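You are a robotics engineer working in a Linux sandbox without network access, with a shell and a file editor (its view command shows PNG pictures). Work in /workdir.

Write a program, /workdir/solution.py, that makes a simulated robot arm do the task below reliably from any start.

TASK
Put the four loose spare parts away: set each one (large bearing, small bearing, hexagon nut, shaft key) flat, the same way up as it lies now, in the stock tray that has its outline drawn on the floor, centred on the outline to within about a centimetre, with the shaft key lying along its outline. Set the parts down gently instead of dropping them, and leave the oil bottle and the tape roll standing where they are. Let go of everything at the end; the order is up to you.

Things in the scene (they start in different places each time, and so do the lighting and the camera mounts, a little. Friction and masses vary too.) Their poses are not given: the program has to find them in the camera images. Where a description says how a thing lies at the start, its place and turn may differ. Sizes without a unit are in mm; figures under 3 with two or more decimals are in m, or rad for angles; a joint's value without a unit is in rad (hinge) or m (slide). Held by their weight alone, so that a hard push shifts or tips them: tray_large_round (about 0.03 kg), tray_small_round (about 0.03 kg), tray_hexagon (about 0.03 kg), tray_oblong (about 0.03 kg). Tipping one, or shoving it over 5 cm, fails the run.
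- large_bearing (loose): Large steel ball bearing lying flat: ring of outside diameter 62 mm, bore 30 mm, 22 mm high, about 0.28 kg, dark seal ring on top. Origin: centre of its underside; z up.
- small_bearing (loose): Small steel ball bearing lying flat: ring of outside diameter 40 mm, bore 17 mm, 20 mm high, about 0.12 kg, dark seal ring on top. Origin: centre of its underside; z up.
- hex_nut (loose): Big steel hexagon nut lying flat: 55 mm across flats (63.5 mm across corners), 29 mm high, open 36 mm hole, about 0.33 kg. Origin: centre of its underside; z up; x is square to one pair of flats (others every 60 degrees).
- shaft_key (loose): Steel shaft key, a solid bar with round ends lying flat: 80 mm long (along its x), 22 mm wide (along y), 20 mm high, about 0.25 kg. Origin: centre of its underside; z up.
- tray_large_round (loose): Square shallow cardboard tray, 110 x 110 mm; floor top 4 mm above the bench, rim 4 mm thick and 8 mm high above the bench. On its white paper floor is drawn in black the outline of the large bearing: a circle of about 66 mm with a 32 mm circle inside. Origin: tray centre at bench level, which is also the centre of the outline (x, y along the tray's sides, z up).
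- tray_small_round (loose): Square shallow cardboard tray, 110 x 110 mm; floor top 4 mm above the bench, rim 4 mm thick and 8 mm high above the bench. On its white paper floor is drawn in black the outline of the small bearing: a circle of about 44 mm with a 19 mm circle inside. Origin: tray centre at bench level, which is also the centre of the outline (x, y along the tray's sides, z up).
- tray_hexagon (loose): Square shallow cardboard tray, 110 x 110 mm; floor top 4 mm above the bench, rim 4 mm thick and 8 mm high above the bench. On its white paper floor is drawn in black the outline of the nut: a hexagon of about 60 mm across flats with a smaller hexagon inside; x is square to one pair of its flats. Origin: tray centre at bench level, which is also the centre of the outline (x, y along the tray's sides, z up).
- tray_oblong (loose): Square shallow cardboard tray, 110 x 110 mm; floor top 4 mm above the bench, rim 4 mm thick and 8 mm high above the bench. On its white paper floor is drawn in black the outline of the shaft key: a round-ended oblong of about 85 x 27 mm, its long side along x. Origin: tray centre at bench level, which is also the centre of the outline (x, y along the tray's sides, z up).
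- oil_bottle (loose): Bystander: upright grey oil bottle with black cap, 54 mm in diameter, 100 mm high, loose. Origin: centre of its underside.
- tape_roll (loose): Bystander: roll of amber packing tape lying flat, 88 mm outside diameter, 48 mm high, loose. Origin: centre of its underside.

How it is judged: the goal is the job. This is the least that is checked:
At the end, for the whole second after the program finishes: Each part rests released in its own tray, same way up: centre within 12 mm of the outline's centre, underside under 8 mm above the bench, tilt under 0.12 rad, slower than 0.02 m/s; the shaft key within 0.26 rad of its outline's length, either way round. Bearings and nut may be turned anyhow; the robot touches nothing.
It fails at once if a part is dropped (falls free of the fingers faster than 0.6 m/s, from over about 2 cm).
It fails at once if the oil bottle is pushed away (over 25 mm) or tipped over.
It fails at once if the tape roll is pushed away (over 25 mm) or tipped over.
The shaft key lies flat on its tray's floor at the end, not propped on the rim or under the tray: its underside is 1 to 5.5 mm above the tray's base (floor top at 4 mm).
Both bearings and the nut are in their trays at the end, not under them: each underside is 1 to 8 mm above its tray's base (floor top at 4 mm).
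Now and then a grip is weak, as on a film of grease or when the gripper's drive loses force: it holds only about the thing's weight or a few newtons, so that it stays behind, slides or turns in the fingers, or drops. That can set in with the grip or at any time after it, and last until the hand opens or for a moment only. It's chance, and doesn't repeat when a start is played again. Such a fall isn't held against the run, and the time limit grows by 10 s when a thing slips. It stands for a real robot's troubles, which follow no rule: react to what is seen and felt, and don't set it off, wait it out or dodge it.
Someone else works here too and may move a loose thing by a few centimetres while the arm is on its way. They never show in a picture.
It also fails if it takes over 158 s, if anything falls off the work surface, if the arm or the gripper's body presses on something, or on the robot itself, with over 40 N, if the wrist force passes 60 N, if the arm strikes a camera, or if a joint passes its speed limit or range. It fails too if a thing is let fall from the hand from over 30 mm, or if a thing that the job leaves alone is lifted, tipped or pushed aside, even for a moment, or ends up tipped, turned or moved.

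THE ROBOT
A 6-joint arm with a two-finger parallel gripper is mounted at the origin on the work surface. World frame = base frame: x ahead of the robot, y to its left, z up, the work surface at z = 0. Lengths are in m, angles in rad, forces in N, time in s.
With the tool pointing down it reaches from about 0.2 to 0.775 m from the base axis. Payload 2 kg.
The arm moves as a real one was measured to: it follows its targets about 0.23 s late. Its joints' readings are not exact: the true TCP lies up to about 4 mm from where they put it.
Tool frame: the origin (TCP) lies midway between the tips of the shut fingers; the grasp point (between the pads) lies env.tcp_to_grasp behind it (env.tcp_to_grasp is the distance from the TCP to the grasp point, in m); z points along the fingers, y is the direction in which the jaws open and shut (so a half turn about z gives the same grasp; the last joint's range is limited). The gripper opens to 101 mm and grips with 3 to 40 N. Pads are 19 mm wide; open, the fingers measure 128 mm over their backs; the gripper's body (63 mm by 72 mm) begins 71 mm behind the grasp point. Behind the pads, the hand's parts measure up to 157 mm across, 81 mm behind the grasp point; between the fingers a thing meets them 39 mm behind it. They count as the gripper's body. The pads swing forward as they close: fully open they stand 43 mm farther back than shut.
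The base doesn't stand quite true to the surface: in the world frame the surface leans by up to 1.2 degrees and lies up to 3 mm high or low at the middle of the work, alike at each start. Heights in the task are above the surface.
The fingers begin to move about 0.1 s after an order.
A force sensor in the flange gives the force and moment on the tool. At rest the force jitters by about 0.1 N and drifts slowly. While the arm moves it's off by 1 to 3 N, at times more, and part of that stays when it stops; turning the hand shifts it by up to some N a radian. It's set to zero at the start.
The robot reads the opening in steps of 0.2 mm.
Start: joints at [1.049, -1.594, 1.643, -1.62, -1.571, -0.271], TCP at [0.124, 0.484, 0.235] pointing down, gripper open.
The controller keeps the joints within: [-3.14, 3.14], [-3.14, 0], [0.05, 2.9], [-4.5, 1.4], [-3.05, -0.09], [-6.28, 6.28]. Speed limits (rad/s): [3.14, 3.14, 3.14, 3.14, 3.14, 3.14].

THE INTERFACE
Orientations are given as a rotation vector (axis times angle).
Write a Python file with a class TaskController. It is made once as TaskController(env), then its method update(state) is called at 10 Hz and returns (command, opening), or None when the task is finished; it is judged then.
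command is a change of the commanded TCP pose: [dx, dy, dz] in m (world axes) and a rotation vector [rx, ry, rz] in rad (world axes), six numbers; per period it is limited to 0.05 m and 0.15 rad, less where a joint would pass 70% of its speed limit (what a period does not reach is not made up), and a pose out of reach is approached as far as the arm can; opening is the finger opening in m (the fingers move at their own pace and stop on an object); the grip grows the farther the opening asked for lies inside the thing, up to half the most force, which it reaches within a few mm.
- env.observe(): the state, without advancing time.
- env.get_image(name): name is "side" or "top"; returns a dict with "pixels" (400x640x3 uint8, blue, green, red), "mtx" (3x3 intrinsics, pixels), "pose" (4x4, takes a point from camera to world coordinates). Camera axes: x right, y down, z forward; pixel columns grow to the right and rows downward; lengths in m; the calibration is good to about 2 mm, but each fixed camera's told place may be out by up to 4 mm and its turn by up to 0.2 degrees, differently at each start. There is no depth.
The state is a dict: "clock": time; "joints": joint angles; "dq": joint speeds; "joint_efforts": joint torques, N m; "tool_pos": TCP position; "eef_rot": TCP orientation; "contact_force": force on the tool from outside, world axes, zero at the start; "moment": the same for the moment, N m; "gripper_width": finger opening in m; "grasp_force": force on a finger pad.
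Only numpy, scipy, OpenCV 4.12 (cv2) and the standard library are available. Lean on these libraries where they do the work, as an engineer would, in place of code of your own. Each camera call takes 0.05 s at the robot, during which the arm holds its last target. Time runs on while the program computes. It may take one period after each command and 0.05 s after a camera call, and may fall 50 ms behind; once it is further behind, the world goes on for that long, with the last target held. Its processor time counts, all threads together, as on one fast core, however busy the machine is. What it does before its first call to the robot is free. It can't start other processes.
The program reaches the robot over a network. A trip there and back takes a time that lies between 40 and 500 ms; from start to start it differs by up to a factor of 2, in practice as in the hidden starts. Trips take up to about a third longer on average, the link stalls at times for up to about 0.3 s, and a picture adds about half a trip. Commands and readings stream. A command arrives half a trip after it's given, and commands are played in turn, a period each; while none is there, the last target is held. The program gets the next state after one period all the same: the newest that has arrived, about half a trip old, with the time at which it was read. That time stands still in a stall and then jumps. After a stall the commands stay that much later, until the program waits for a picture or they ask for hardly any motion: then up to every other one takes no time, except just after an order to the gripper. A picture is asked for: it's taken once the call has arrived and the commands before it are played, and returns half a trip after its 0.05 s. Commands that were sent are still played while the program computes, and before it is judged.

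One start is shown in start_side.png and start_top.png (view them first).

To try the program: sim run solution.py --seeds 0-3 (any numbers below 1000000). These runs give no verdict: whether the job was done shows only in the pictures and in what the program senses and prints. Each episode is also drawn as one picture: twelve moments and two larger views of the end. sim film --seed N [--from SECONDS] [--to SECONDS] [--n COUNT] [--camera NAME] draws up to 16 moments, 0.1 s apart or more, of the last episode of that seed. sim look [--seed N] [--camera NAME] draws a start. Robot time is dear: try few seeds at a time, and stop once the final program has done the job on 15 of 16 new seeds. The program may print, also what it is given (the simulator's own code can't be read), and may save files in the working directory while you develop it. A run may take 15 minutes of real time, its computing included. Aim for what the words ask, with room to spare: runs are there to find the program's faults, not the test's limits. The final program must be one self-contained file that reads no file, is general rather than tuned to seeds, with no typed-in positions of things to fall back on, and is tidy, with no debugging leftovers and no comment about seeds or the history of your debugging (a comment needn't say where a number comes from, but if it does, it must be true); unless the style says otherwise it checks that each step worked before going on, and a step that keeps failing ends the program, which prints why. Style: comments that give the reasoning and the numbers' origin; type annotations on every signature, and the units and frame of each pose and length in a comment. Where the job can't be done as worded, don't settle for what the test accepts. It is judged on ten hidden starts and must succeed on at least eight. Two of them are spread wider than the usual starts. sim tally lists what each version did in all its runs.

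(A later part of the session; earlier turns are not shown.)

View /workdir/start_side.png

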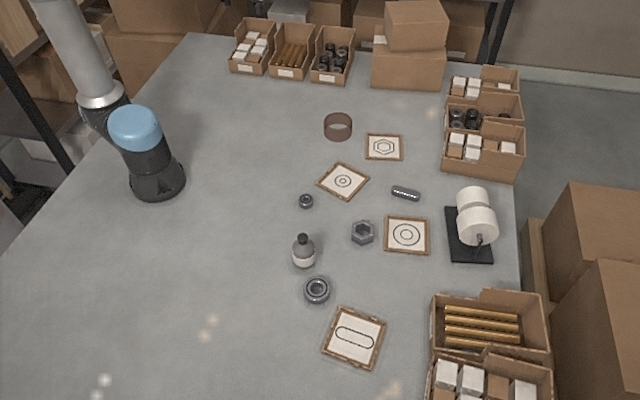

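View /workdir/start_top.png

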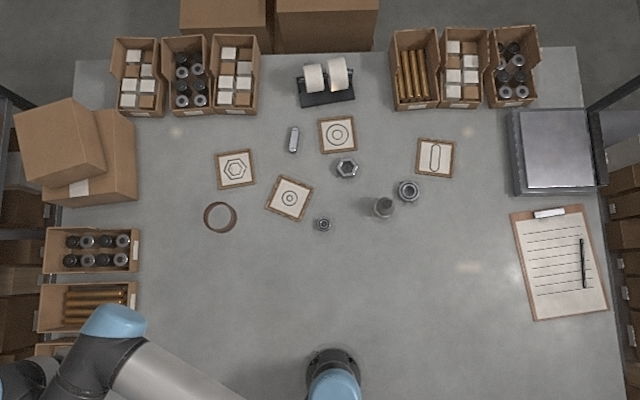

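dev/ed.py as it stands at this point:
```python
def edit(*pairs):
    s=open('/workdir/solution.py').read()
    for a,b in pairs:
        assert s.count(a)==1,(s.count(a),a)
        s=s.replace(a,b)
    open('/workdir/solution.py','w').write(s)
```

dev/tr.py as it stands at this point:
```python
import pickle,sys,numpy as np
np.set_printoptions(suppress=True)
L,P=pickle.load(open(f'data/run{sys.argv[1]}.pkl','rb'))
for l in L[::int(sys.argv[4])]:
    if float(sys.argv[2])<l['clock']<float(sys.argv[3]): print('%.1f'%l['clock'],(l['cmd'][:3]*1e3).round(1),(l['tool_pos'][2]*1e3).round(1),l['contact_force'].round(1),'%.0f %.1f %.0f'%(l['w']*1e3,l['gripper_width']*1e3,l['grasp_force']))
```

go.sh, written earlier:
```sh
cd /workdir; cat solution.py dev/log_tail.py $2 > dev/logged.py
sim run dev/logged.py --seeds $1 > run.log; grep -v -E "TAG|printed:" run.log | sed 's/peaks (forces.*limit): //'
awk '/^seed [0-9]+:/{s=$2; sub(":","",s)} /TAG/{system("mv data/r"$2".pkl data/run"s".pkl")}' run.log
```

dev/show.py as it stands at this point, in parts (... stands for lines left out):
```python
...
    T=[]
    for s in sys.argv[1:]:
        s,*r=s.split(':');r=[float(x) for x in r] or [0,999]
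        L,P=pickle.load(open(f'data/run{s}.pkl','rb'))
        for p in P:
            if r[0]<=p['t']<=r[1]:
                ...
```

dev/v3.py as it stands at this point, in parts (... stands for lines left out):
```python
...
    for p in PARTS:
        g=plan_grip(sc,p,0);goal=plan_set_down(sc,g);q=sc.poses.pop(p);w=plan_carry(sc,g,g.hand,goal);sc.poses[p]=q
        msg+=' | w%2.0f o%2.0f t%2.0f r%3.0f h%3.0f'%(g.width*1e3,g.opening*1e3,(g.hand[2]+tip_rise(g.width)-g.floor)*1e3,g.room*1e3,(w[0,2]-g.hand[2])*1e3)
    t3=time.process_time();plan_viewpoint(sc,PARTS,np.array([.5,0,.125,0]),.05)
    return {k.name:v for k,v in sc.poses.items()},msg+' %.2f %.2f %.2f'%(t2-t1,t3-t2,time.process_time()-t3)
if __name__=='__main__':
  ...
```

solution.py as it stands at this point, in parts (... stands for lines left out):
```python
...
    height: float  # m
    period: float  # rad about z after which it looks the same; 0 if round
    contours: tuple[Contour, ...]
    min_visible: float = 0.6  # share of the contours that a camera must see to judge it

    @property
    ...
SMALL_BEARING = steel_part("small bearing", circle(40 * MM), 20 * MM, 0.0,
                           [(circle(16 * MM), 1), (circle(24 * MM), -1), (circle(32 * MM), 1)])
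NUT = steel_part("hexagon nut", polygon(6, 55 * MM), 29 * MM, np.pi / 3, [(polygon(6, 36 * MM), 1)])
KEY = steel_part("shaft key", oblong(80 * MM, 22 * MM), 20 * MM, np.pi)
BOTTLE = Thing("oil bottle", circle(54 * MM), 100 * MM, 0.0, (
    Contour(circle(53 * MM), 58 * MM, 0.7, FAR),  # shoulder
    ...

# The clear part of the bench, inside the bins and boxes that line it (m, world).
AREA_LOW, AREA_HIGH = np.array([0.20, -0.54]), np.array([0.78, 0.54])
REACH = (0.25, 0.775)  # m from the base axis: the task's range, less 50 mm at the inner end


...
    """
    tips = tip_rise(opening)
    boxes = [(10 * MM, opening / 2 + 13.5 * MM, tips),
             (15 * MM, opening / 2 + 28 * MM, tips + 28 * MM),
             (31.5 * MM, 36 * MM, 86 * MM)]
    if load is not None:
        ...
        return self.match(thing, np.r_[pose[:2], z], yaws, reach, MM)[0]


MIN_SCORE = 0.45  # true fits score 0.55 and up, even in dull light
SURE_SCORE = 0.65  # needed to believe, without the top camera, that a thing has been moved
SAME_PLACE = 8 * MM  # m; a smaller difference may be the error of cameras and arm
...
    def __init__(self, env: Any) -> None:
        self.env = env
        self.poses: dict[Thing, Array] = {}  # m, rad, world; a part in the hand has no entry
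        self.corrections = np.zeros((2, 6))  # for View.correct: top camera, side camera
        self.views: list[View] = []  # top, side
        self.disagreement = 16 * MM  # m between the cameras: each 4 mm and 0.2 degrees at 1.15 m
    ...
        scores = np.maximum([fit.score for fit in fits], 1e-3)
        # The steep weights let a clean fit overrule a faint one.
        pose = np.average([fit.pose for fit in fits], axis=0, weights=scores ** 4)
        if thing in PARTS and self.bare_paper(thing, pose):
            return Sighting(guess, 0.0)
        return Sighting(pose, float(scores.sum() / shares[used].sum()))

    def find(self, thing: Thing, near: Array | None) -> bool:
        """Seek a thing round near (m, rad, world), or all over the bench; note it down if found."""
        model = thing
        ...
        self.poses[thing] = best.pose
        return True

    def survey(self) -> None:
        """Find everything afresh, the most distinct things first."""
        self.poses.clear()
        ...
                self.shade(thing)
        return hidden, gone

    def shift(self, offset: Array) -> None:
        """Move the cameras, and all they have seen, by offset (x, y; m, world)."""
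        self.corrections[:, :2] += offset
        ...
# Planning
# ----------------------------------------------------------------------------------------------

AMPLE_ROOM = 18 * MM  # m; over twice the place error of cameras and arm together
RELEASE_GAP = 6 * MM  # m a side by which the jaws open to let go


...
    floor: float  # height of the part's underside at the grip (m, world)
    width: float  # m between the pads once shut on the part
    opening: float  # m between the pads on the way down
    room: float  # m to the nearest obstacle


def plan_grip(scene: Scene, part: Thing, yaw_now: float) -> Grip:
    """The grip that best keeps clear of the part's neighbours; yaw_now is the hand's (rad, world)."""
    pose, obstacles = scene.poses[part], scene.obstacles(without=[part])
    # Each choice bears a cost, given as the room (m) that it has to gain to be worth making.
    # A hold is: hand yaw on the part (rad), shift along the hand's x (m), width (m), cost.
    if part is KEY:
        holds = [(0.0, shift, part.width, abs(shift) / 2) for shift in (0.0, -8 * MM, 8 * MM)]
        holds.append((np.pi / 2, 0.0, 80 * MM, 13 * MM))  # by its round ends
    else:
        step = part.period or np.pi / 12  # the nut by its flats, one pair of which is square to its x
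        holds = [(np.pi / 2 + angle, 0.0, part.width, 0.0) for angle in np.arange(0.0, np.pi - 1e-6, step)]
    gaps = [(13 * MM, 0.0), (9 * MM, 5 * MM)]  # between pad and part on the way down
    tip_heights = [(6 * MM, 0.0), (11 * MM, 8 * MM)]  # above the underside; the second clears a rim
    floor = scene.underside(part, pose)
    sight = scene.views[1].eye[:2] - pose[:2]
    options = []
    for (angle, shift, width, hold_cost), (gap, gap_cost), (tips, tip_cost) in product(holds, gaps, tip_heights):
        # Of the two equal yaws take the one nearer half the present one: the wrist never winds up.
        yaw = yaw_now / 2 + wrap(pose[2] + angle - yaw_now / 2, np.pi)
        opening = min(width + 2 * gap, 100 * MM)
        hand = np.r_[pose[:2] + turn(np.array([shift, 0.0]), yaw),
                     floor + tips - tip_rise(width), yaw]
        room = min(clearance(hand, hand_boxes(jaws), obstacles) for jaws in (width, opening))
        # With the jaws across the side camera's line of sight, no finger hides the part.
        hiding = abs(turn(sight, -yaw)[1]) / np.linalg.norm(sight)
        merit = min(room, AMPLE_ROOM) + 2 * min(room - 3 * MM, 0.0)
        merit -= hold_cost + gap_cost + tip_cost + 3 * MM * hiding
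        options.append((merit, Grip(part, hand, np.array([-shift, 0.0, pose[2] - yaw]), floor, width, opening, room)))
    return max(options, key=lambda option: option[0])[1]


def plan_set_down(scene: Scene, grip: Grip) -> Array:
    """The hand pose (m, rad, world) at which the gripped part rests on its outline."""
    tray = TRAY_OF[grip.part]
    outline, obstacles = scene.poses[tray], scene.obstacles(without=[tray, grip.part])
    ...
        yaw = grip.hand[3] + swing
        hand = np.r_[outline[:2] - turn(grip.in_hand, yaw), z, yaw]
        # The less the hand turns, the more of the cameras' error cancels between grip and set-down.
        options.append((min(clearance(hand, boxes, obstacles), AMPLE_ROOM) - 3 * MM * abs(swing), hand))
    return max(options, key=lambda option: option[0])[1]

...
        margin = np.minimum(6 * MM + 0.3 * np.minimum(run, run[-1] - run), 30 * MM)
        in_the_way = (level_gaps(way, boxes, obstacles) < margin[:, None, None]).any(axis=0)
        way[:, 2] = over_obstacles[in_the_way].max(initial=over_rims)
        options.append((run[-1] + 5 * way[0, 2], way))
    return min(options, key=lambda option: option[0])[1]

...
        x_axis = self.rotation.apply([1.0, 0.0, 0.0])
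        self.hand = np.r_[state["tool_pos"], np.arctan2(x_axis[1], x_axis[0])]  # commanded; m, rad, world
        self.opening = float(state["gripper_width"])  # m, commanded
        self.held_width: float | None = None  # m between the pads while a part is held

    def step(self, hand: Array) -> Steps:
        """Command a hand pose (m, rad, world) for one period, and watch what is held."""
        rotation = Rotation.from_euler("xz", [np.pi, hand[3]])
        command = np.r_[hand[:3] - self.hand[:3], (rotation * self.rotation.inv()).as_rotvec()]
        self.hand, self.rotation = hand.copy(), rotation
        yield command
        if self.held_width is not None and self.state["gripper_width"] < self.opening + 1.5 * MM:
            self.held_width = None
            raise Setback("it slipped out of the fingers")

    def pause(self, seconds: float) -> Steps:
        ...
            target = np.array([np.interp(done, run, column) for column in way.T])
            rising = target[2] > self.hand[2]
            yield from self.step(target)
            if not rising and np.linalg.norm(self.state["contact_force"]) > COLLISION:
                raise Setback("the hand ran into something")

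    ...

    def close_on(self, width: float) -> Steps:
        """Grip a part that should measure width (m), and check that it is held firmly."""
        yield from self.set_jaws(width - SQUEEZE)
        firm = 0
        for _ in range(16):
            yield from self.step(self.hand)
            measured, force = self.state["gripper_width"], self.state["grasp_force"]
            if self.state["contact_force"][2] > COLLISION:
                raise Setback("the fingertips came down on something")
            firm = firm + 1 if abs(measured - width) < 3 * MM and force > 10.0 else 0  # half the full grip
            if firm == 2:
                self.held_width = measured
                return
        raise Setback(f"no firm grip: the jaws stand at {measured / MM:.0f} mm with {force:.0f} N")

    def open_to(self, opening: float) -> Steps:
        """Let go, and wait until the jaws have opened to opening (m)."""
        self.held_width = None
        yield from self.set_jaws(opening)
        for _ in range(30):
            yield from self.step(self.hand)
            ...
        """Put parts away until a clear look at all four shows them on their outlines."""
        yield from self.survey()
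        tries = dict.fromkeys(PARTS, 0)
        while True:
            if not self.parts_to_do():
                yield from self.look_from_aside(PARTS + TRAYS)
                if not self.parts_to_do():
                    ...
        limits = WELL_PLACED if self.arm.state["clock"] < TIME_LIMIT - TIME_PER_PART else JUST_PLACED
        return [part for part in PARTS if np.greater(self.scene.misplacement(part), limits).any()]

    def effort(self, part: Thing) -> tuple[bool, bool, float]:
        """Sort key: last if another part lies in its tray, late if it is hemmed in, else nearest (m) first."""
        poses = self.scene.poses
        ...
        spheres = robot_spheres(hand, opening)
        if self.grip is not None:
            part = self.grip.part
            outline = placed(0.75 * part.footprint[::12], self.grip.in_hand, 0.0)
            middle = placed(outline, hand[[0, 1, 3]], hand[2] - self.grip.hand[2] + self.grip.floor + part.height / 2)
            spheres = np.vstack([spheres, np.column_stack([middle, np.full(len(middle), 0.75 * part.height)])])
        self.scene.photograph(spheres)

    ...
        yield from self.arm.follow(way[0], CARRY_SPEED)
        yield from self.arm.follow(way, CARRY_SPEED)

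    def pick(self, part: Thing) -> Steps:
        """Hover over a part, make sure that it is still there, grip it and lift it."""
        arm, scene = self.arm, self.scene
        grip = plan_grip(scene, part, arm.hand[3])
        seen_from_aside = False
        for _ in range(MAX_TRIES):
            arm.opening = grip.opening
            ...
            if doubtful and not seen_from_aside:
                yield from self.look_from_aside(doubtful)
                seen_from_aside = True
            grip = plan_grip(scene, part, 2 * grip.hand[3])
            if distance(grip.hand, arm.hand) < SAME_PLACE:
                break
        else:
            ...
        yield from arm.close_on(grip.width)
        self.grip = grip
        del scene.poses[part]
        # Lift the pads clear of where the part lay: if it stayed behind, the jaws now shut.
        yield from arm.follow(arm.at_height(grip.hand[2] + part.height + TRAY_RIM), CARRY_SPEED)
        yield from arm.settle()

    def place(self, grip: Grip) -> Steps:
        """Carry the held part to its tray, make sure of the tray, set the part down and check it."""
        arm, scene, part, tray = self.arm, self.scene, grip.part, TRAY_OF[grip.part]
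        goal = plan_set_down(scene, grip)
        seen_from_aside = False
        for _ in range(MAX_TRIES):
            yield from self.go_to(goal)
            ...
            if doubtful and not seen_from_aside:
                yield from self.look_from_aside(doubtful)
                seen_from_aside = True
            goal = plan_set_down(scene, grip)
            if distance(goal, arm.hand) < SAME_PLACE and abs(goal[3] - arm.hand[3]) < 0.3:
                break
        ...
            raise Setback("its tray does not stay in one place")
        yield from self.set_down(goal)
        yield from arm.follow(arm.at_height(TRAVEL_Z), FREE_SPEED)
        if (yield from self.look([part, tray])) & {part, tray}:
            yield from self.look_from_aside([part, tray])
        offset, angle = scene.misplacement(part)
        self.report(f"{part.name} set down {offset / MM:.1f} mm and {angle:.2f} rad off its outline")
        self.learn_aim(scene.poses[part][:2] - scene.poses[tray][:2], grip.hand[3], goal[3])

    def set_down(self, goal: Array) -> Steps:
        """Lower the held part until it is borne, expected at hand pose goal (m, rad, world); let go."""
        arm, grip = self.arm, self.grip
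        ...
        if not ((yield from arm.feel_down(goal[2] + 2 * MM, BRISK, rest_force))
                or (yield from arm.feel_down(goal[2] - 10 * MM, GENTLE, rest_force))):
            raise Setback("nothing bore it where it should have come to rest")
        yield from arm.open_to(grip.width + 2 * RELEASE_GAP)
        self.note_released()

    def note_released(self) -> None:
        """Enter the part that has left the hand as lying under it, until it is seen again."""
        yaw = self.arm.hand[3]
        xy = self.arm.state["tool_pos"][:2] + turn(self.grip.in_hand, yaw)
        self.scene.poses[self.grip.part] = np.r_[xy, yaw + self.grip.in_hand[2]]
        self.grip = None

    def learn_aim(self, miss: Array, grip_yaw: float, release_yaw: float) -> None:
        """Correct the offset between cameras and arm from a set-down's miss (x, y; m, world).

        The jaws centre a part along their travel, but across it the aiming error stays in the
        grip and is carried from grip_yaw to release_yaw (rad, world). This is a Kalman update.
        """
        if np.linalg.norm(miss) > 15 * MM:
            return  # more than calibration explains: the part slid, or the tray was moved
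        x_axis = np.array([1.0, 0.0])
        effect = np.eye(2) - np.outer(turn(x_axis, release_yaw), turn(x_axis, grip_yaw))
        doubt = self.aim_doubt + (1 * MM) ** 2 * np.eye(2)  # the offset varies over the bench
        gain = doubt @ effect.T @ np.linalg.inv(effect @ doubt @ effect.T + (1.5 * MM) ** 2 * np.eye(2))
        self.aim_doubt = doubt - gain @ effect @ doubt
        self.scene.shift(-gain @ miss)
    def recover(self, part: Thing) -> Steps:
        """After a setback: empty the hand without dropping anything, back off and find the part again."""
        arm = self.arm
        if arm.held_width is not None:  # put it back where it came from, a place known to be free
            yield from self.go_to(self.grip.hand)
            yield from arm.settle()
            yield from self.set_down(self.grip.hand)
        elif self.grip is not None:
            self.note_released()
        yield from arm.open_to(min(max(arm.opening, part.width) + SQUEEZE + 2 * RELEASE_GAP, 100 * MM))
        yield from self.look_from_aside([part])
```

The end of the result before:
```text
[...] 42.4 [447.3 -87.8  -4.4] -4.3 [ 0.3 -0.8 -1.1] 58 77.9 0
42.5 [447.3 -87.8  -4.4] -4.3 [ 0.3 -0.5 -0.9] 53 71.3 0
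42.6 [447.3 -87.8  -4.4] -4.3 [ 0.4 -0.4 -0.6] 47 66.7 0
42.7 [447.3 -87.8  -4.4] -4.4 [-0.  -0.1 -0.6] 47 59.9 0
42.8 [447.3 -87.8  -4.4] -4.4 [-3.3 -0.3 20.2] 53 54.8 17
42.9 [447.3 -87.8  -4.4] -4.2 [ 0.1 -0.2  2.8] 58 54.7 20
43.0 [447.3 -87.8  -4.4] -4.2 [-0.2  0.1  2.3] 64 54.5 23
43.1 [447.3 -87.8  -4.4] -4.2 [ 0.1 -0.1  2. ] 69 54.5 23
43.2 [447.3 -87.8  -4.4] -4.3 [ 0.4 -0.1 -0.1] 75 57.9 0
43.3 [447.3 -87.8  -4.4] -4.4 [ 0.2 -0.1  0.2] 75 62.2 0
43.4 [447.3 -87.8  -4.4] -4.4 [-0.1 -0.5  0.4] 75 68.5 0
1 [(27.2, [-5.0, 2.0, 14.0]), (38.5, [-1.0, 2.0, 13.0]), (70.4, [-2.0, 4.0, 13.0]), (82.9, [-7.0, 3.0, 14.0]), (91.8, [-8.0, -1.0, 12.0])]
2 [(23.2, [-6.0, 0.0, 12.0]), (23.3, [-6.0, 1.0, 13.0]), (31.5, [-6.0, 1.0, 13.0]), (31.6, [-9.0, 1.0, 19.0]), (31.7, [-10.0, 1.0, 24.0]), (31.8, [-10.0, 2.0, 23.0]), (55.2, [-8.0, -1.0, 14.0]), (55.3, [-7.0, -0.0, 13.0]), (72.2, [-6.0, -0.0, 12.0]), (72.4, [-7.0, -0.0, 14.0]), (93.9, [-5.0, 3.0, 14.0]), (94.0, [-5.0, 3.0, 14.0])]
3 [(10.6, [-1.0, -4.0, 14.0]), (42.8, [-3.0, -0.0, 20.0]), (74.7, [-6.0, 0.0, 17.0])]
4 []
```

```bash
cd /workdir/dev; python3 - <<'E'
from ed import edit
s=open('../solution.py').read()
def between(a,b): i=s.index(a); return s[i:s.index(b,i)]
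edit(
("min_visible: float = 0.6","min_visible: float = 0.4"),
('''        if thing in PARTS and self.bare_paper(thing, pose):
            return Sighting(guess, 0.0)
''',''),
("MIN_SCORE = 0.45  # true fits score 0.55 and up, even in dull light","MIN_SCORE = 0.45  # true fits score about 0.5 in the dullest light, mostly 0.6 to 1"),
(between("    def find(self","    def survey(self) -> None"),'''    def guesses(self, thing: Thing, model: Thing, near: Array | None) -> list[Array]:
        """Likely poses (m, rad, world) of a thing that looks like model, round near or anywhere."""
        if near is None:
            # The parallax in a template holds only nearby, so the bench is searched in tiles.
            half = 0.1  # m
            xs, ys = (np.linspace(low + half, high - half, int(np.ceil((high - low) / (2 * half))))
                      for low, high in zip(SEARCH_LOW, SEARCH_HIGH))
            rough = [fit for centre in product(xs, ys)
                     for fit in self.views[0].search(model, np.array(centre), half)]
        else:
            rough = [fit for view in self.views for fit in view.search(model, near, NUDGE)]
        kept: list[Sighting] = []
        for fit in sorted(rough, key=lambda sighting: -sighting.score):
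            if len(kept) == 8 or (kept and fit.score < 0.55 * kept[0].score):
                break
            if self.possible(thing, fit.pose) and all(distance(fit.pose, k.pose) > SAME_PLACE for k in kept):
                kept.append(fit)
        return [fit.pose for fit in kept]

    def find(self, thing: Thing, near: Array | None) -> bool:
        """Seek a thing round near (m, rad, world), or all over the bench; note it down if found."""
        model = thing
        if any(self.tray_under(self.poses[part]) is thing for part in self.poses.keys() & PARTS):
            model = replace(thing, contours=thing.contours[:1], period=np.pi / 2)  # outline covered
        ranked = []
        for guess in self.guesses(thing, model, near) + ([] if near is None else [near]):
            fit = self.measure(model, guess)
            stayed = near is not None and distance(fit.pose, near) < 1.5 * SAME_PLACE
            if thing not in PARTS or not self.bare_paper(thing, fit.pose):
                ranked.append((fit.score + 0.1 * stayed, fit, stayed))  # things mostly stay put
            elif stayed:
                ranked.append((fit.score, fit, stayed))
        if not ranked:
            return False
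        _, best, stayed = max(ranked, key=lambda entry: entry[0])
        if best.score < MIN_SCORE:
            return False
        if not stayed and self.visibility(model, best.pose)[0] < 0.7:
            # Seen from the side alone, the key's wall has the same shape as its top.
            if thing is KEY or best.score < SURE_SCORE:
                return False
        if thing in self.poses:  # a filled tray's outline keeps the direction it had
            best.pose[2] = self.poses[thing][2] + wrap(best.pose[2] - self.poses[thing][2], model.period)
        self.poses[thing] = best.pose
        return True

'''),
("REACH = (0.25","# Things are sought a little farther out, where they can stand between the bins (m, world).\nSEARCH_LOW, SEARCH_HIGH = np.array([0.23, -0.58]), np.array([0.82, 0.58])\nREACH = (0.25"),
('''        # Of the two equal yaws take the one nearer half the present one: the wrist never winds up.
        yaw = yaw_now / 2 + wrap(pose[2] + angle - yaw_now / 2, np.pi)
''','''        yaw = yaw_now + wrap(pose[2] + angle - yaw_now, np.pi)
        if abs(yaw) > MAX_GRIP_YAW:
            yaw = wrap(yaw, np.pi)
'''),
("+ 3 * MM * hiding","+ 3 * MM * hiding + 1 * MM * abs(yaw - yaw_now)"),
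("RELEASE_GAP = 6","MAX_GRIP_YAW = 1.8  # rad, world; leaves the last joint a further half turn either way\nRELEASE_GAP = 6"),
('''def plan_set_down(scene: Scene, grip: Grip) -> Array:
    """The hand pose (m, rad, world) at which the gripped part rests on its outline."""''','''def plan_set_down(scene: Scene, grip: Grip, yaw_now: float) -> Array:
    """The hand pose (m, rad, world) that rests the part on its outline; yaw_now as in plan_grip."""'''),
("        options.append((min(clearance(hand, boxes, obstacles), AMPLE_ROOM) - 3 * MM * abs(swing), hand))","        cost = 2 * MM * (abs(swing) + abs(yaw - yaw_now))\n        options.append((min(clearance(hand, boxes, obstacles), AMPLE_ROOM) - cost, hand))"),
("        options.append((run[-1] + 5 * way[0, 2], way))","        options.append((run[-1] + 8 * way[0, 2], way))  # 1 cm less height is worth 8 cm of detour"),
("        self.held_width: float | None = None  # m between the pads while a part is held\n","""        self.squeezing = False  # the jaws are ordered shut on a part
        self.holding = False  # and the part has been felt between them
        self.push = 0.0  # N on the tool, the smaller of two readings: a pad's tap shows in only one
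"""),
('''        yield command
        if self.held_width is not None and self.state["gripper_width"] < self.opening + 1.5 * MM:
            self.held_width = None
''','''        before = self.state
        yield command
        self.push = min(np.linalg.norm(state["contact_force"]) for state in (before, self.state))
        if self.holding and self.state["gripper_width"] < self.opening + 1.5 * MM:
            self.holding = False
'''),
('np.linalg.norm(self.state["contact_force"]) > COLLISION','self.push > COLLISION'),
('self.state["contact_force"][2] > COLLISION','self.push > COLLISION'),
("        yield from self.set_jaws(width - SQUEEZE)","        self.squeezing = True\n        yield from self.set_jaws(width - SQUEEZE)"),
("self.held_width = measured","self.holding = True"),
('''    def open_to(self, opening: float) -> Steps:
        """Let go, and wait until the jaws have opened to opening (m)."""
        self.held_width = None
''','''    def release(self) -> Steps:
        """Undo close_on, and wait until the pads stand clear of the part."""
        self.squeezing = self.holding = False
        opening = self.opening + SQUEEZE + 2 * RELEASE_GAP
'''),
("arm.open_to(grip.width + 2 * RELEASE_GAP)","arm.release()"),
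("if arm.held_width is not None:","if arm.holding:"),
("        yield from arm.open_to(min(max(arm.opening, part.width) + SQUEEZE + 2 * RELEASE_GAP, 100 * MM))\n","        if arm.squeezing:\n            yield from arm.release()\n"),
(between("        while True:\n            if not self.parts_to_do","    def effort"),'''        to_do = list(PARTS)
        while to_do:
            part = min(to_do, key=self.effort)
            tries[part] += 1
            if tries[part] > MAX_TRIES:
                raise Setback(f"the {part.name} is not in place after {MAX_TRIES} tries")
            try:
                yield from self.pick(part)
                yield from self.place(self.grip)
                to_do.remove(part)
            except Setback as setback:
                self.report(f"{part.name}: {setback}")
                yield from self.recover(part)
            if not to_do:
                yield from self.look_from_aside(PARTS + TRAYS)
                to_do = [part for part in PARTS if not self.in_place(part)]

    def in_place(self, part: Thing) -> bool:
        """Report how far a part lies off its outline, and say whether that is good enough."""
        limits = WELL_PLACED if self.arm.state["clock"] < TIME_LIMIT - TIME_PER_PART else JUST_PLACED
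        offset, angle = self.scene.misplacement(part)
        self.report(f"{part.name}: {offset / MM:.1f} mm and {angle:.2f} rad off its outline")
        return offset <= limits[0] and angle <= limits[1]

'''),
("plan_grip(scene, part, 2 * grip.hand[3])","plan_grip(scene, part, grip.hand[3])"),
("        goal = plan_set_down(scene, grip)\n        seen","        goal = plan_set_down(scene, grip, arm.hand[3])\n        seen"),
("            goal = plan_set_down(scene, grip)\n","            goal = plan_set_down(scene, grip, goal[3])\n"),
(between("        if (yield from self.look([part, tray])) &","    def set_down"),'''        if (yield from self.look([part, tray])) & {part, tray}:
            yield from self.look_from_aside([part, tray])
        if scene.tray_under(scene.poses[part]) is not tray:
            raise Setback("it did not end up in its tray")
        self.learn_aim(scene.poses[part][:2] - scene.poses[tray][:2], grip.hand[3], goal[3])

'''),
("+ (1.5 * MM) ** 2 * np.eye(2))","+ noise)"),
("        gain = doubt","        noise = (2 * MM) ** 2 * np.eye(2)  # of a miss that is measured with 3 mm pixels\n        gain = doubt"),
("if np.linalg.norm(miss) > 15 * MM","if np.linalg.norm(miss) > 12 * MM"),
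)
E
cd ..; bash dev/go.sh 5-10 | grep -v drawn;  bash dev/go.sh 14 | grep -v drawn
```

```text
seed 5: ran (90.08 s, 2.99 s of it while the program computed)
  {'wrist_N': 15.52, 'joint_speed': 0.46}
     87.9 s  hexagon nut: 1.3 mm and 0.00 rad off its outline
     87.9 s  shaft key: 2.8 mm and 0.00 rad off its outline
     87.9 s  large bearing: 1.7 mm and 0.00 rad off its outline
     87.9 s  small bearing: 1.9 mm and 0.00 rad off its outline
     87.9 s  all four parts are in their trays
seed 6: ran (90.37 s, 3.45 s of it while the program computed)
  {'wrist_N': 17.03, 'joint_speed': 0.42}
       82.4 look ['shaft key', 'oblong tray'] doubt [('shaft key', [0.3, 1.0])] moved []
     87.9 s  hexagon nut: 4.6 mm and 0.00 rad off its outline
     87.9 s  shaft key: 1.5 mm and 0.02 rad off its outline
     87.9 s  large bearing: 2.2 mm and 0.00 rad off its outline
     87.9 s  small bearing: 1.1 mm and 0.00 rad off its outline
     87.9 s  all four parts are in their trays
seed 7: ran (92.4 s, 3.08 s of it while the program computed)
  {'wrist_N': 14.96, 'joint_speed': 0.31}
       65.7 look ['large bearing', 'large round tray'] doubt [] moved ['large bearing 5']
     90.0 s  hexagon nut: 4.1 mm and 0.00 rad off its outline
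     90.0 s  shaft key: 3.4 mm and 0.04 rad off its outline
     90.0 s  large bearing: 5.0 mm and 0.00 rad off its outline
     90.0 s  small bearing: 2.2 mm and 0.00 rad off its outline
     90.0 s  all four parts are in their trays
seed 8: ran (82.36 s, 3.26 s of it while the program computed)
  {'wrist_N': 12.71, 'joint_speed': 0.41}; upsets: ['large_bearing was moved 16 mm at 15.3 s']
       22.4 look ['shaft key', 'oblong tray'] doubt [('shaft key', [0.9, 0.7])] moved []
       24.6 look ['shaft key', 'oblong tray'] doubt [] moved ['large bearing 16']
       77.2 look ['small bearing', 'small round tray'] doubt [('small bearing', [0.1, 1.0])] moved []
     79.5 s  hexagon nut: 1.3 mm and 0.00 rad off its outline
     79.5 s  shaft key: 3.3 mm and 0.02 rad off its outline
     79.5 s  large bearing: 0.7 mm and 0.00 rad off its outline
     79.5 s  small bearing: 2.2 mm and 0.00 rad off its outline
     79.5 s  all four parts are in their trays
seed 9: ran (100.01 s, 2.69 s of it while the program computed)
  {'wrist_N': 16.88, 'joint_speed': 0.3}; upsets: ['large_bearing was moved 22 mm at 31.6 s']
       47.1 look ['large bearing', 'large round tray'] doubt [] moved ['large bearing 21']
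     97.5 s  hexagon nut: 3.0 mm and 0.00 rad off its outline
     97.5 s  shaft key: 1.5 mm and 0.04 rad off its outline
     97.5 s  large bearing: 2.2 mm and 0.00 rad off its outline
     97.5 s  small bearing: 3.4 mm and 0.00 rad off its outline
     97.5 s  all four parts are in their trays
seed 10: ran (95.42 s, 2.77 s of it while the program computed)
  {'wrist_N': 14.9, 'joint_speed': 0.35}
     93.0 s  hexagon nut: 3.7 mm and 0.00 rad off its outline
     93.0 s  shaft key: 4.4 mm and 0.03 rad off its outline
     93.0 s  large bearing: 1.6 mm and 0.00 rad off its outline
     93.0 s  small bearing: 0.0 mm and 0.00 rad off its outline
     93.0 s  all four parts are in their trays
6 run
seed 14: ran (120.27 s, 3.54 s of it while the program computed)
  {'wrist_N': 20.74, 'joint_speed': 0.41}
     71.8 s  shaft key: it slipped out of the fingers
       75.0 look ['shaft key'] doubt [] moved ['shaft key 22']
       94.8 look ['shaft key', 'oblong tray'] doubt [] moved ['shaft key 8']
     97.7 s  hexagon nut: 1.5 mm and 0.00 rad off its outline
     97.7 s  shaft key: 8.5 mm and 0.00 rad off its outline
     97.7 s  large bearing: 2.4 mm and 0.00 rad off its outline
     97.7 s  small bearing: 0.5 mm and 0.00 rad off its outline
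    117.7 s  hexagon nut: 0.7 mm and 0.00 rad off its outline
    117.7 s  shaft key: 1.4 mm and 0.01 rad off its outline
    117.7 s  large bearing: 2.4 mm and 0.00 rad off its outline
    117.7 s  small bearing: 0.5 mm and 0.00 rad off its outline
    117.7 s  all four parts are in their trays
1 run
```

```bash
cd /workdir; python3 dev/tr.py 14 68 72 1; python3 dev/tr.py 14 80 93 4
cat > dev/end.py <<'E'
from show import *
rows=[]
for s in sys.argv[1:]:
    L,P=pickle.load(open(f'data/run{s}.pkl','rb'));p=P[-1];sc=scene(p,'after');row=[]
    for t in TRAYS:
        for v in sc.views:
            q=sc.poses[t];X=np.array([[*q[:2],.008]]);c=v.project(X)[0];S=np.linalg.norm(X-v.eye)/v.intrinsics[0,0]*1150
            row.append(cv2.warpAffine(v.grey.astype(np.uint8),np.array([[S,0,80-S*c[0]],[0,S,80-S*c[1]]]),(160,160),flags=cv2.INTER_CUBIC)[18:-18,18:-18])
    r=np.hstack(row);cv2.putText(r,s,(0,14),0,.55,255,2);rows.append(r)
    print(s,'shift mm (4 trays, bottle, tape)',[round(1e3*distance(p['after'][t.name][:2]-p['corr'][0,:2],P[0]['before'][t.name][:2]-P[0]['corr'][0,:2])) for t in TRAYS+BYSTANDERS],'aim',((p['corr']-P[0]['corr'])[0,:2]*1e3).round(1))
rows+=[rows[0]*0]*(len(rows)%2)
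cv2.imwrite('m.png',np.vstack([np.hstack(rows[i:i+2]) for i in range(0,len(rows),2)]))
E
python3 dev/show.py 14:62:100 8:20:25 8:76:78 6:82:86; cp m.png m0.png; python3 dev/end.py 5 6 7 8 9 10 14
```

View /workdir/m.png

View /workdir/m0.png

```text
68.7 [567.2 377.   12.6] 15.8 [-0.2  0.3  0.2] 100 99.9 0
68.8 [567.2 377.    4.2] 15.8 [-0.4  0.4  0.2] 100 99.9 0
68.8 [567.2 377.   -6.1] 15.8 [-0.2  0.5  0.2] 100 99.9 0
68.9 [567.2 377.  -14.5] 15.8 [-0.1  0.1  0.3] 100 99.9 0
69.0 [567.2 377.  -17.7] 15.4 [-0.2  0.3 -0. ] 100 99.9 0
69.2 [567.2 377.  -17.7] 13.0 [-0.9  0.4  0.8] 100 99.9 0
69.3 [567.2 377.  -17.7] 6.9 [-0.5  0.9  0.3] 100 99.9 0
69.4 [567.2 377.  -17.7] -0.8 [ 0.4  1.2 -0.1] 100 99.9 0
69.4 [567.2 377.  -17.7] -7.1 [ 0.8  0.8 -0.6] 100 99.9 0
69.5 [567.2 377.  -17.7] -12.9 [-0.3  0.6  0.6] 100 99.9 0
69.7 [567.2 377.  -17.7] -15.7 [-0.6  0.6 -0. ] 100 99.9 0
69.8 [567.2 377.  -17.7] -16.8 [-0.2  1.  -0. ] 94 99.9 0
69.8 [567.2 377.  -17.7] -17.3 [-0.3  0.5  0.3] 89 99.9 0
69.9 [567.2 377.  -17.7] -17.5 [-0.3  0.5  0.6] 83 99.9 0
70.0 [567.2 377.  -17.7] -17.6 [-0.1  0.8  0.2] 78 99.9 0
70.2 [567.2 377.  -17.7] -17.6 [-0.2  0.3  0.5] 72 97.0 0
70.2 [567.2 377.  -17.7] -17.7 [-0.1  0.6  0.4] 72 90.2 0
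70.4 [567.2 377.  -17.7] -17.7 [-0.8 -1.2  1.2] 72 83.8 1
70.4 [567.2 377.  -17.7] -17.7 [-2.9  2.3 14.2] 72 79.3 10
70.6 [567.2 377.  -17.7] -17.1 [-0.5  1.1  5.5] 72 78.8 25
70.7 [567.2 377.  -15. ] -17.1 [-0.   1.   5.5] 72 78.8 25
70.8 [567.2 377.   -8. ] -17.1 [-0.3  0.8  5.5] 72 78.8 25
70.8 [567.2 377.    0.7] -17.1 [-0.1  0.6  5.4] 72 78.8 25
71.0 [567.2 377.    7.7] -17.1 [-0.3  0.6  5.2] 72 78.8 25
71.0 [567.2 377.   10.3] -16.9 [0.5 0.9 0. ] 72 78.7 27
71.2 [567.2 377.   10.3] -15.3 [-1.2  0.5 -2.1] 72 78.7 29
71.2 [567.2 377.   10.3] -11.0 [-0.6 -0.1 -2.5] 72 78.7 29
71.4 [567.2 377.   10.3] -4.1 [-0.6 -0.1 -2.8] 72 78.7 29
71.4 [567.2 377.   10.3] 1.2 [ 0.3  1.  -2.1] 72 78.7 29
71.5 [567.2 377.   10.3] 6.0 [-0.9  0.2 -2.5] 72 78.7 29
71.7 [567.2 377.   12.5] 8.4 [ 0.4  0.6 -1. ] 72 79.0 14
71.8 [567.2 377.   12.5] 9.5 [ 0.1  0.6 -0.5] 77 72.1 0
71.9 [567.2 377.   12.5] 10.0 [ 0.2  0.8 -0.8] 82 71.9 0
72.0 [567.2 377.   12.5] 10.2 [ 0.1  0.6 -0.6] 87 71.9 0
80.0 [562.2 398.   12.5] 30.5 [-0.3 -0.   0.6] 48 48.0 0
80.4 [562.2 398.   11.6] 13.5 [-0.2  0.8  0.3] 48 48.0 0
80.8 [562.2 398.    8.5] 12.4 [0.  0.4 0.5] 48 48.0 0
81.2 [562.2 398.    6.5] 9.5 [-0.6  0.1  0.3] 48 48.0 0
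81.6 [562.2 398.    1.1] 7.0 [0.2 0.9 0.3] 48 48.0 0
82.0 [562.2 398.    1.1] 3.9 [0.  0.2 0.2] 48 48.0 0
82.4 [562.2 398.    1.1] 1.3 [-0.2 -0.2  0.1] 25 48.0 0
82.8 [562.2 398.    1.1] 1.1 [-0.1  0.2 -0.2] 14 26.2 0
83.2 [562.2 398.   19.5] 1.4 [-0.4  0.5  1.6] 14 21.1 20
83.6 [562.2 398.   29.1] 8.3 [ 0.1  0.3 -2.9] 14 20.8 21
84.0 [562.2 398.   31.2] 27.2 [-0.2  0.4 -2.4] 14 20.8 21
84.4 [558.1 392.6  33.3] 29.2 [-0.6  0.9 -2.7] 14 20.8 21
84.8 [540.8 369.1  33.3] 32.7 [ 0.1  0.3 -2.4] 14 20.8 21
85.2 [513.7 327.   33.3] 33.0 [ 1.1  1.3 -2.6] 14 20.8 21
85.6 [484.2 266.9  33.3] 33.2 [ 0.2  1.1 -1.5] 14 20.8 21
86.0 [464.4 191.1  33.3] 33.4 [ 0.1  1.1 -3.4] 14 20.8 21
86.4 [469.9 107.9  33.3] 33.4 [-0.7  1.4 -2.2] 14 20.8 21
86.8 [504.9  33.   33.3] 33.3 [ 0.4  0.7 -2. ] 14 20.8 21
87.2 [555.4 -23.8  33.3] 33.1 [-1.2 -0.  -2. ] 14 20.8 21
87.6 [605.1 -62.9  33.3] 33.3 [-0.3 -0.1 -2.3] 14 20.8 21
88.0 [643.2 -87.2  33.3] 33.4 [-0.2  0.3 -1.2] 14 20.8 21
88.4 [663.6 -98.9  33.3] 33.2 [-0.3  0.3 -2.7] 14 20.8 21
88.8 [ 666.2 -100.3   33.3] 33.1 [ 0.2 -0.2 -1.9] 14 20.8 21
89.2 [ 666.2 -100.3   33.3] 33.0 [-0.8  0.2 -1.9] 14 20.8 21
90.5 [666.2 -99.3  21.3] 33.0 [-0.8  0.6 -2.3] 14 20.8 21
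90.9 [666.2 -99.3  21.3] 23.7 [ 0.5 -0.1 -2. ] 14 20.8 21
91.3 [666.2 -99.3  17.6] 21.1 [-0.   0.3 -1.7] 14 20.8 21
91.7 [666.2 -99.3  15.1] 18.8 [-0.2 -0.1 -2.2] 14 20.8 21
92.1 [666.2 -99.3  12.4] 16.1 [-0.3 -0.2 -1.6] 14 20.8 21
92.5 [666.2 -99.3  13.6] 13.6 [-2.5  1.3  4.7] 14 20.9 22
92.9 [666.2 -99.3  13.6] 13.4 [-4.2  1.8 14.8] 34 20.9 23
5 shift mm (4 trays, bottle, tape) [1, 1, 0, 0, 0, 0] aim [ 1.6 -1.3]
6 shift mm (4 trays, bottle, tape) [1, 0, 0, 0, 1, 1] aim [-0.1 -1.7]
7 shift mm (4 trays, bottle, tape) [1, 0, 0, 0, 0, 1] aim [3.1 0.4]
8 shift mm (4 trays, bottle, tape) [0, 1, 1, 0, 0, 1] aim [0.1 1.2]
9 shift mm (4 trays, bottle, tape) [1, 1, 0, 1, 1, 1] aim [-1.5 -1.1]
10 shift mm (4 trays, bottle, tape) [1, 1, 1, 0, 1, 1] aim [-1.7 -3.4]
14 shift mm (4 trays, bottle, tape) [0, 0, 0, 0, 0, 1] aim [-0.9 -4.4]
```

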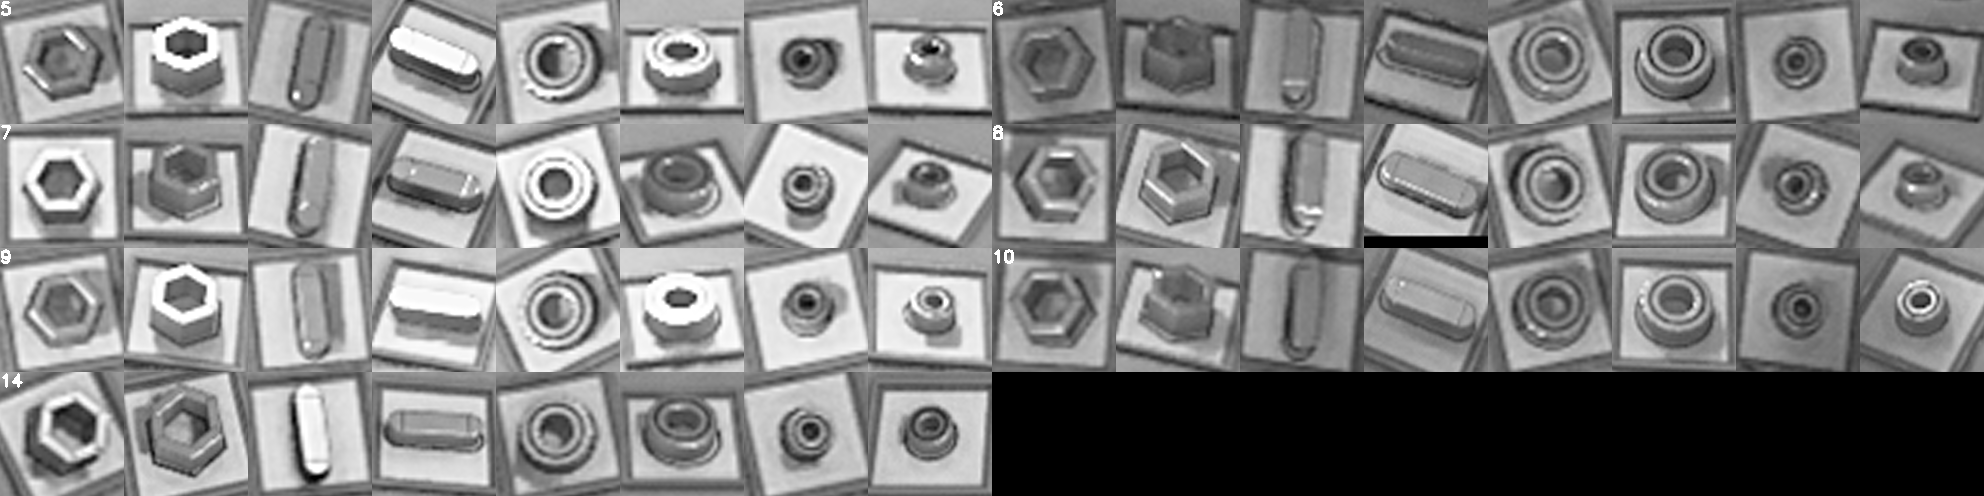

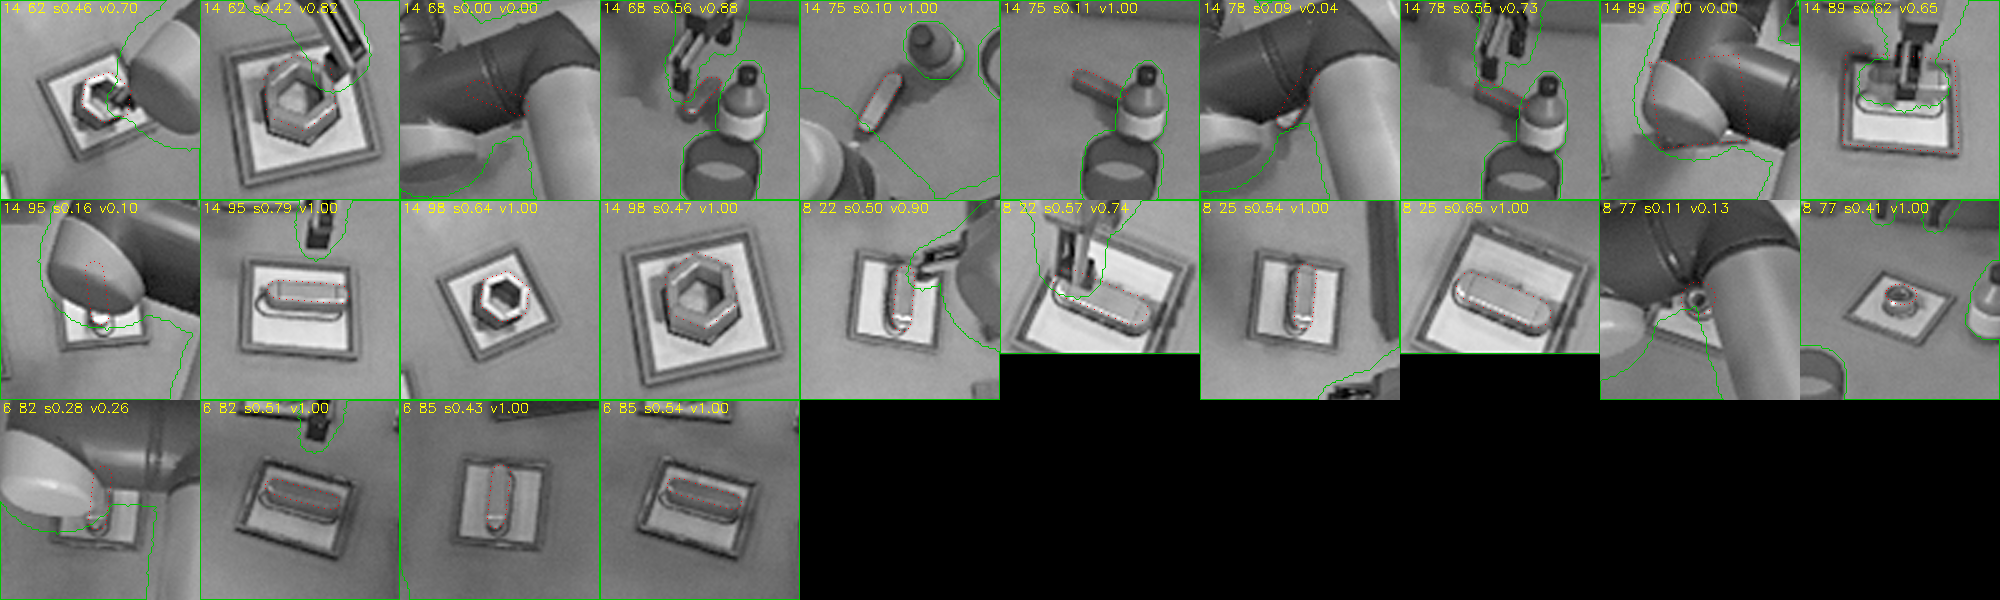

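```bash
cd /workdir/dev; python3 - <<'E'
from ed import edit
s=open('../solution.py').read()
def between(a,b): i=s.index(a); return s[i:s.index(b,i)]
edit(
("(15 * MM, opening / 2 + 28","(13 * MM, opening / 2 + 28"),
("< 1.5 * SAME_PLACE","< SAME_PLACE"),
(between("        _, best, stayed = max","        if thing in self.poses:  # a filled"),'''        rank, best, stayed = max(ranked, key=lambda entry: entry[0])
        if rank < MIN_SCORE:
            return False
        if self.visibility(model, best.pose)[0] > 0.7:
            self.seen_from_top.add(thing)
        elif not stayed:
            # Seen from the side alone, the key's wall has the same shape as its top.
            if thing is KEY or best.score < SURE_SCORE:
                return False
            self.seen_from_top.discard(thing)
        elif thing in self.seen_from_top:
            return True  # it is still there, and the earlier measurement is the better one
'''),
("        self.corrections = np.zeros((2, 6))","        self.seen_from_top: set[Thing] = set()  # those whose pose rests on a clear top view\n        self.corrections = np.zeros((2, 6))"),
("    def shift(self",'''    def assume(self, part: Thing, pose: Array) -> None:
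        """Take a part that has left the hand to lie at pose (m, rad, world), until it is seen."""
        self.poses[part] = pose
        self.seen_from_top.discard(part)

    def shift(self'''),
("    room: float  # m to the nearest obstacle\n",'''    room: float  # m to the nearest obstacle

    def part_pose(self, hand: Array) -> Array:
        """The held part's pose for a hand pose (both m, rad, world)."""
        return np.r_[hand[:2] + turn(self.in_hand, hand[3]), hand[3] + self.in_hand[2]]
'''),
(between("    def note_released","    def learn_aim"),'''    def note_released(self) -> None:
        """Note that the part has left the hand, about where the arm is now."""
        hand = np.r_[self.arm.state["tool_pos"], self.arm.hand[3]]
        self.scene.assume(self.grip.part, self.grip.part_pose(hand))
        self.grip = None

'''),
(between("            outline = placed(0.75","            spheres = np.vstack([spheres"),'''            z = hand[2] - self.grip.hand[2] + self.grip.floor + part.height / 2  # m, world
            middle = placed(0.75 * part.footprint[::12], self.grip.part_pose(hand), z)
'''),
('''def plan_grip(scene: Scene, part: Thing, yaw_now: float) -> Grip:
    """The grip that best keeps clear of the part's neighbours; yaw_now is the hand's (rad, world)."""''','''def plan_grip(scene: Scene, part: Thing, yaw_now: float, by_ends: bool = False) -> Grip:
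    """The grip that best keeps clear of the part's neighbours; yaw_now is the hand's (rad, world).

    The key is taken by its sides, unless by_ends is set.
    """'''),
(between("    if part is KEY:\n        holds","    else:\n        step"),'''    if by_ends:
        holds = [(np.pi / 2, 0.0, KEY_LENGTH, 0.0)]
    elif part is KEY:
        holds = [(0.0, shift, part.width, abs(shift)) for shift in (0.0, -8 * MM, 8 * MM)]
'''),
('KEY = steel_part("shaft key", oblong(80 * MM,','KEY_LENGTH = 80 * MM  # m\nKEY = steel_part("shaft key", oblong(KEY_LENGTH,'),
("(11 * MM, 8 * MM)]","(12 * MM, 10 * MM)]"),
("2 * min(room - 3 * MM, 0.0)","3 * min(room - LEAST_ROOM, 0.0)"),
("AMPLE_ROOM = 18 * MM  # m; over twice the place error of cameras and arm together","LEAST_ROOM = 7 * MM  # m; cameras and arm together aim up to about 5 mm wrong\nAMPLE_ROOM = 18 * MM  # m; more than this is not worth seeking"),
("def plan_set_down(",'''def plan_slide(scene: Scene, side_grip: Grip) -> tuple[Grip, Array] | None:
    """How to free a key that lies too close beside something for side_grip; None if nothing helps.

    Returns a grip by its ends and the hand pose (m, rad, world) to slide it to. Its round ends
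    can squirt out from between the pads, so it is never lifted that way.
    """
    grip = plan_grip(scene, KEY, side_grip.hand[3], by_ends=True)
    obstacles = scene.obstacles(without=[KEY])
    key_box = [KEY.width / 2, KEY_LENGTH / 2, grip.floor - grip.hand[2]]
    boxes = np.vstack([hand_boxes(grip.width), hand_boxes(grip.width + 2 * RELEASE_GAP), key_box])
    options = []
    for length, bearing, swing in product((15 * MM, 30 * MM), np.arange(8) * np.pi / 4, (0.0, -0.6, 0.6)):
        goal = grip.hand + np.r_[turn(np.array([length, 0.0]), grip.hand[3] + bearing), 0.0, swing]
        next_grip = np.r_[goal[:2], grip.floor + 4 * MM, goal[3] + np.pi / 2]
        on_the_way = min(clearance(hand, boxes, obstacles) for hand in np.linspace(grip.hand, goal, 4)[1:])
        afterwards = clearance(next_grip, hand_boxes(side_grip.opening), obstacles)
        if min(grip.room, on_the_way, afterwards) > side_grip.room:
            merit = min(on_the_way, AMPLE_ROOM) + min(afterwards, AMPLE_ROOM)
            options.append((merit - length / 10 - 2 * MM * abs(swing), goal))
    return (grip, max(options, key=lambda option: option[0])[1]) if options else None


def plan_set_down('''),
("                yield from self.pick(part)\n","                if part is KEY:\n                    yield from self.free_key()\n                yield from self.pick(part)\n"),
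('''    def pick(self, part: Thing) -> Steps:
        """Hover over a part, make sure that it is still there, grip it and lift it."""
        arm, scene = self.arm, self.scene
        grip = plan_grip(scene, part, arm.hand[3])
''','''    def take_hold(self, part: Thing, by_ends: bool = False) -> Steps:
        """Hover over a part, make sure that it is still there, go down and grip it."""
        arm, scene = self.arm, self.scene
        grip = plan_grip(scene, part, arm.hand[3], by_ends)
'''),
("plan_grip(scene, part, grip.hand[3])","plan_grip(scene, part, grip.hand[3], by_ends)"),
(between("        # Lift the pads clear","    def place(self"),'''
    def free_key(self) -> Steps:
        """If there is no room for the fingers beside the key, slide it to where there is."""
        arm = self.arm
        side_grip = plan_grip(self.scene, KEY, arm.hand[3])
        slide = plan_slide(self.scene, side_grip) if side_grip.room < LEAST_ROOM else None
        if slide is None:
            return
        self.report("shaft key: sliding it clear of its neighbours")
        yield from self.take_hold(KEY, by_ends=True)
        yield from arm.step(arm.at_height(arm.hand[2] + 1 * MM))  # the closing pads press it down
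        yield from arm.follow(arm.hand + slide, CREEP_SPEED)
        yield from arm.settle()
        yield from arm.step(arm.at_height(self.grip.hand[2]))
        yield from arm.pause(0.3)
        yield from arm.release()
        self.note_released()

    def pick(self, part: Thing) -> Steps:
        """Grip a part and lift the pads clear of where it lay: if it stays behind, the jaws shut."""
        yield from self.take_hold(part)
        yield from self.arm.follow(self.grip.hand + [0, 0, part.height + TRAY_RIM, 0], CARRY_SPEED)
        yield from self.arm.settle()

'''),
("-> tuple[Grip, Array] | None:","-> Array | None:"),
('''    Returns a grip by its ends and the hand pose (m, rad, world) to slide it to. Its round ends
    can squirt out from between the pads, so it is never lifted that way.''','''    Returns the change of hand pose (m, rad, world axes) that slides it clear, held by its ends.
    These are round and can squirt out from between the pads, so it is never carried that way.'''),
("2 * MM * abs(swing), goal))\n    return (grip, max(options, key=lambda option: option[0])[1]) if","2 * MM * abs(swing), goal - grip.hand))\n    return max(options, key=lambda option: option[0])[1] if"),
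)
E
cd ..; sed -i "s/^    t3=time.process_time();plan_view/    g=plan_grip(sc,KEY,0);t2=time.process_time()\n    if g.room<LEAST_ROOM: msg+=' SLIDE %s'%plan_slide(sc,g)\n&/" dev/v3.py;  OMP_NUM_THREADS=1 python3 dev/v3.py | cut -c1-3,68-92,140-; for s in 14 22 0; do bash dev/go.sh $s | grep -v drawn; done
```

```text
seed 14: stopped at 158.01 s: out of time (158.01 s, 5.03 s of it while the program computed)
  {'wrist_N': 17.61, 'joint_speed': 0.44}
     61.8 s  shaft key: sliding it clear of its neighbours
       77.8 look ['shaft key', 'oblong tray'] doubt [('shaft key', [0.0, 1.0])] moved []
       81.2 look ['shaft key'] doubt [('shaft key', [1.0, 1.0])] moved []
       84.9 look ['shaft key'] doubt [('shaft key', [1.0, 1.0])] moved []
       92.3 look ['shaft key', 'oblong tray'] doubt [('shaft key', [1.0, 0.0])] moved []
     98.4 s  shaft key: no firm grip: the jaws stand at 78 mm with 41 N
       105.0 look ['shaft key', 'oblong tray'] doubt [('shaft key', [1.0, 0.0])] moved []
       111.8 look ['shaft key', 'oblong tray'] doubt [('shaft key', [1.0, 0.0])] moved []
    117.5 s  shaft key: no firm grip: the jaws stand at 78 mm with 35 N
       124.0 look ['shaft key', 'oblong tray'] doubt [('shaft key', [1.0, 0.0])] moved []
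       130.9 look ['shaft key', 'oblong tray'] doubt [('shaft key', [1.0, 0.0])] moved []
    136.6 s  shaft key: no firm grip: the jaws stand at 78 mm with 35 N
    149.1 s  shaft key: no firm grip: the jaws stand at 78 mm with 35 N
       155.8 look ['shaft key', 'oblong tray'] doubt [('shaft key', [1.0, 0.0])] moved []
1 run
seed 22: stopped at 104.42 s: the force at the wrist passed 60 N (104.42 s, 3.57 s of it while the program computed)
  {'wrist_N': 67.45, 'joint_speed': 0.37}
       67.9 look ['small bearing', 'small round tray'] doubt [('small bearing', [0.0, 1.0])] moved []
     70.4 s  shaft key: sliding it clear of its neighbours
       86.3 look ['shaft key', 'oblong tray'] doubt [('shaft key', [0.0, 0.6])] moved []
       89.5 look ['shaft key'] doubt [('shaft key', [1.0, 1.0])] moved []
       95.4 look ['shaft key'] doubt [('shaft key', [1.0, 1.0])] moved []
1 run
seed 0: ran (106.42 s, 3.38 s of it while the program computed)
  {'wrist_N': 15.83, 'joint_speed': 0.42}
     31.9 s  large bearing: it slipped out of the fingers
     59.7 s  small bearing: it slipped out of the fingers
    104.2 s  hexagon nut: 1.1 mm and 0.00 rad off its outline
    104.2 s  shaft key: 2.8 mm and 0.02 rad off its outline
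    104.2 s  large bearing: 3.0 mm and 0.00 rad off its outline
    104.2 s  small bearing: 1.1 mm and 0.00 rad off its outline
    104.2 s  all four parts are in their trays
1 run
multiprocessing.pool.RemoteTraceback: 
"""
Traceback (most recent call last):
  File "/workdir/dev/v3.py", line 20, in one
    g=plan_grip(sc,p,0);goal=plan_set_down(sc,g);q=sc.poses.pop(p);w=plan_carry(sc,g,g.hand,goal);sc.poses[p]=q
                             ~~~~~~~~~~~~~^^^^^^
TypeError: plan_set_down() missing 1 required positional argument: 'yaw_now'
"""

The above exception was the direct cause of the following exception:

Traceback (most recent call last):
  File "/workdir/dev/v3.py", line 27, in <module>
    R=Pool(4).map(one,range(24))
TypeError: plan_set_down() missing 1 required positional argument: 'yaw_now'
```

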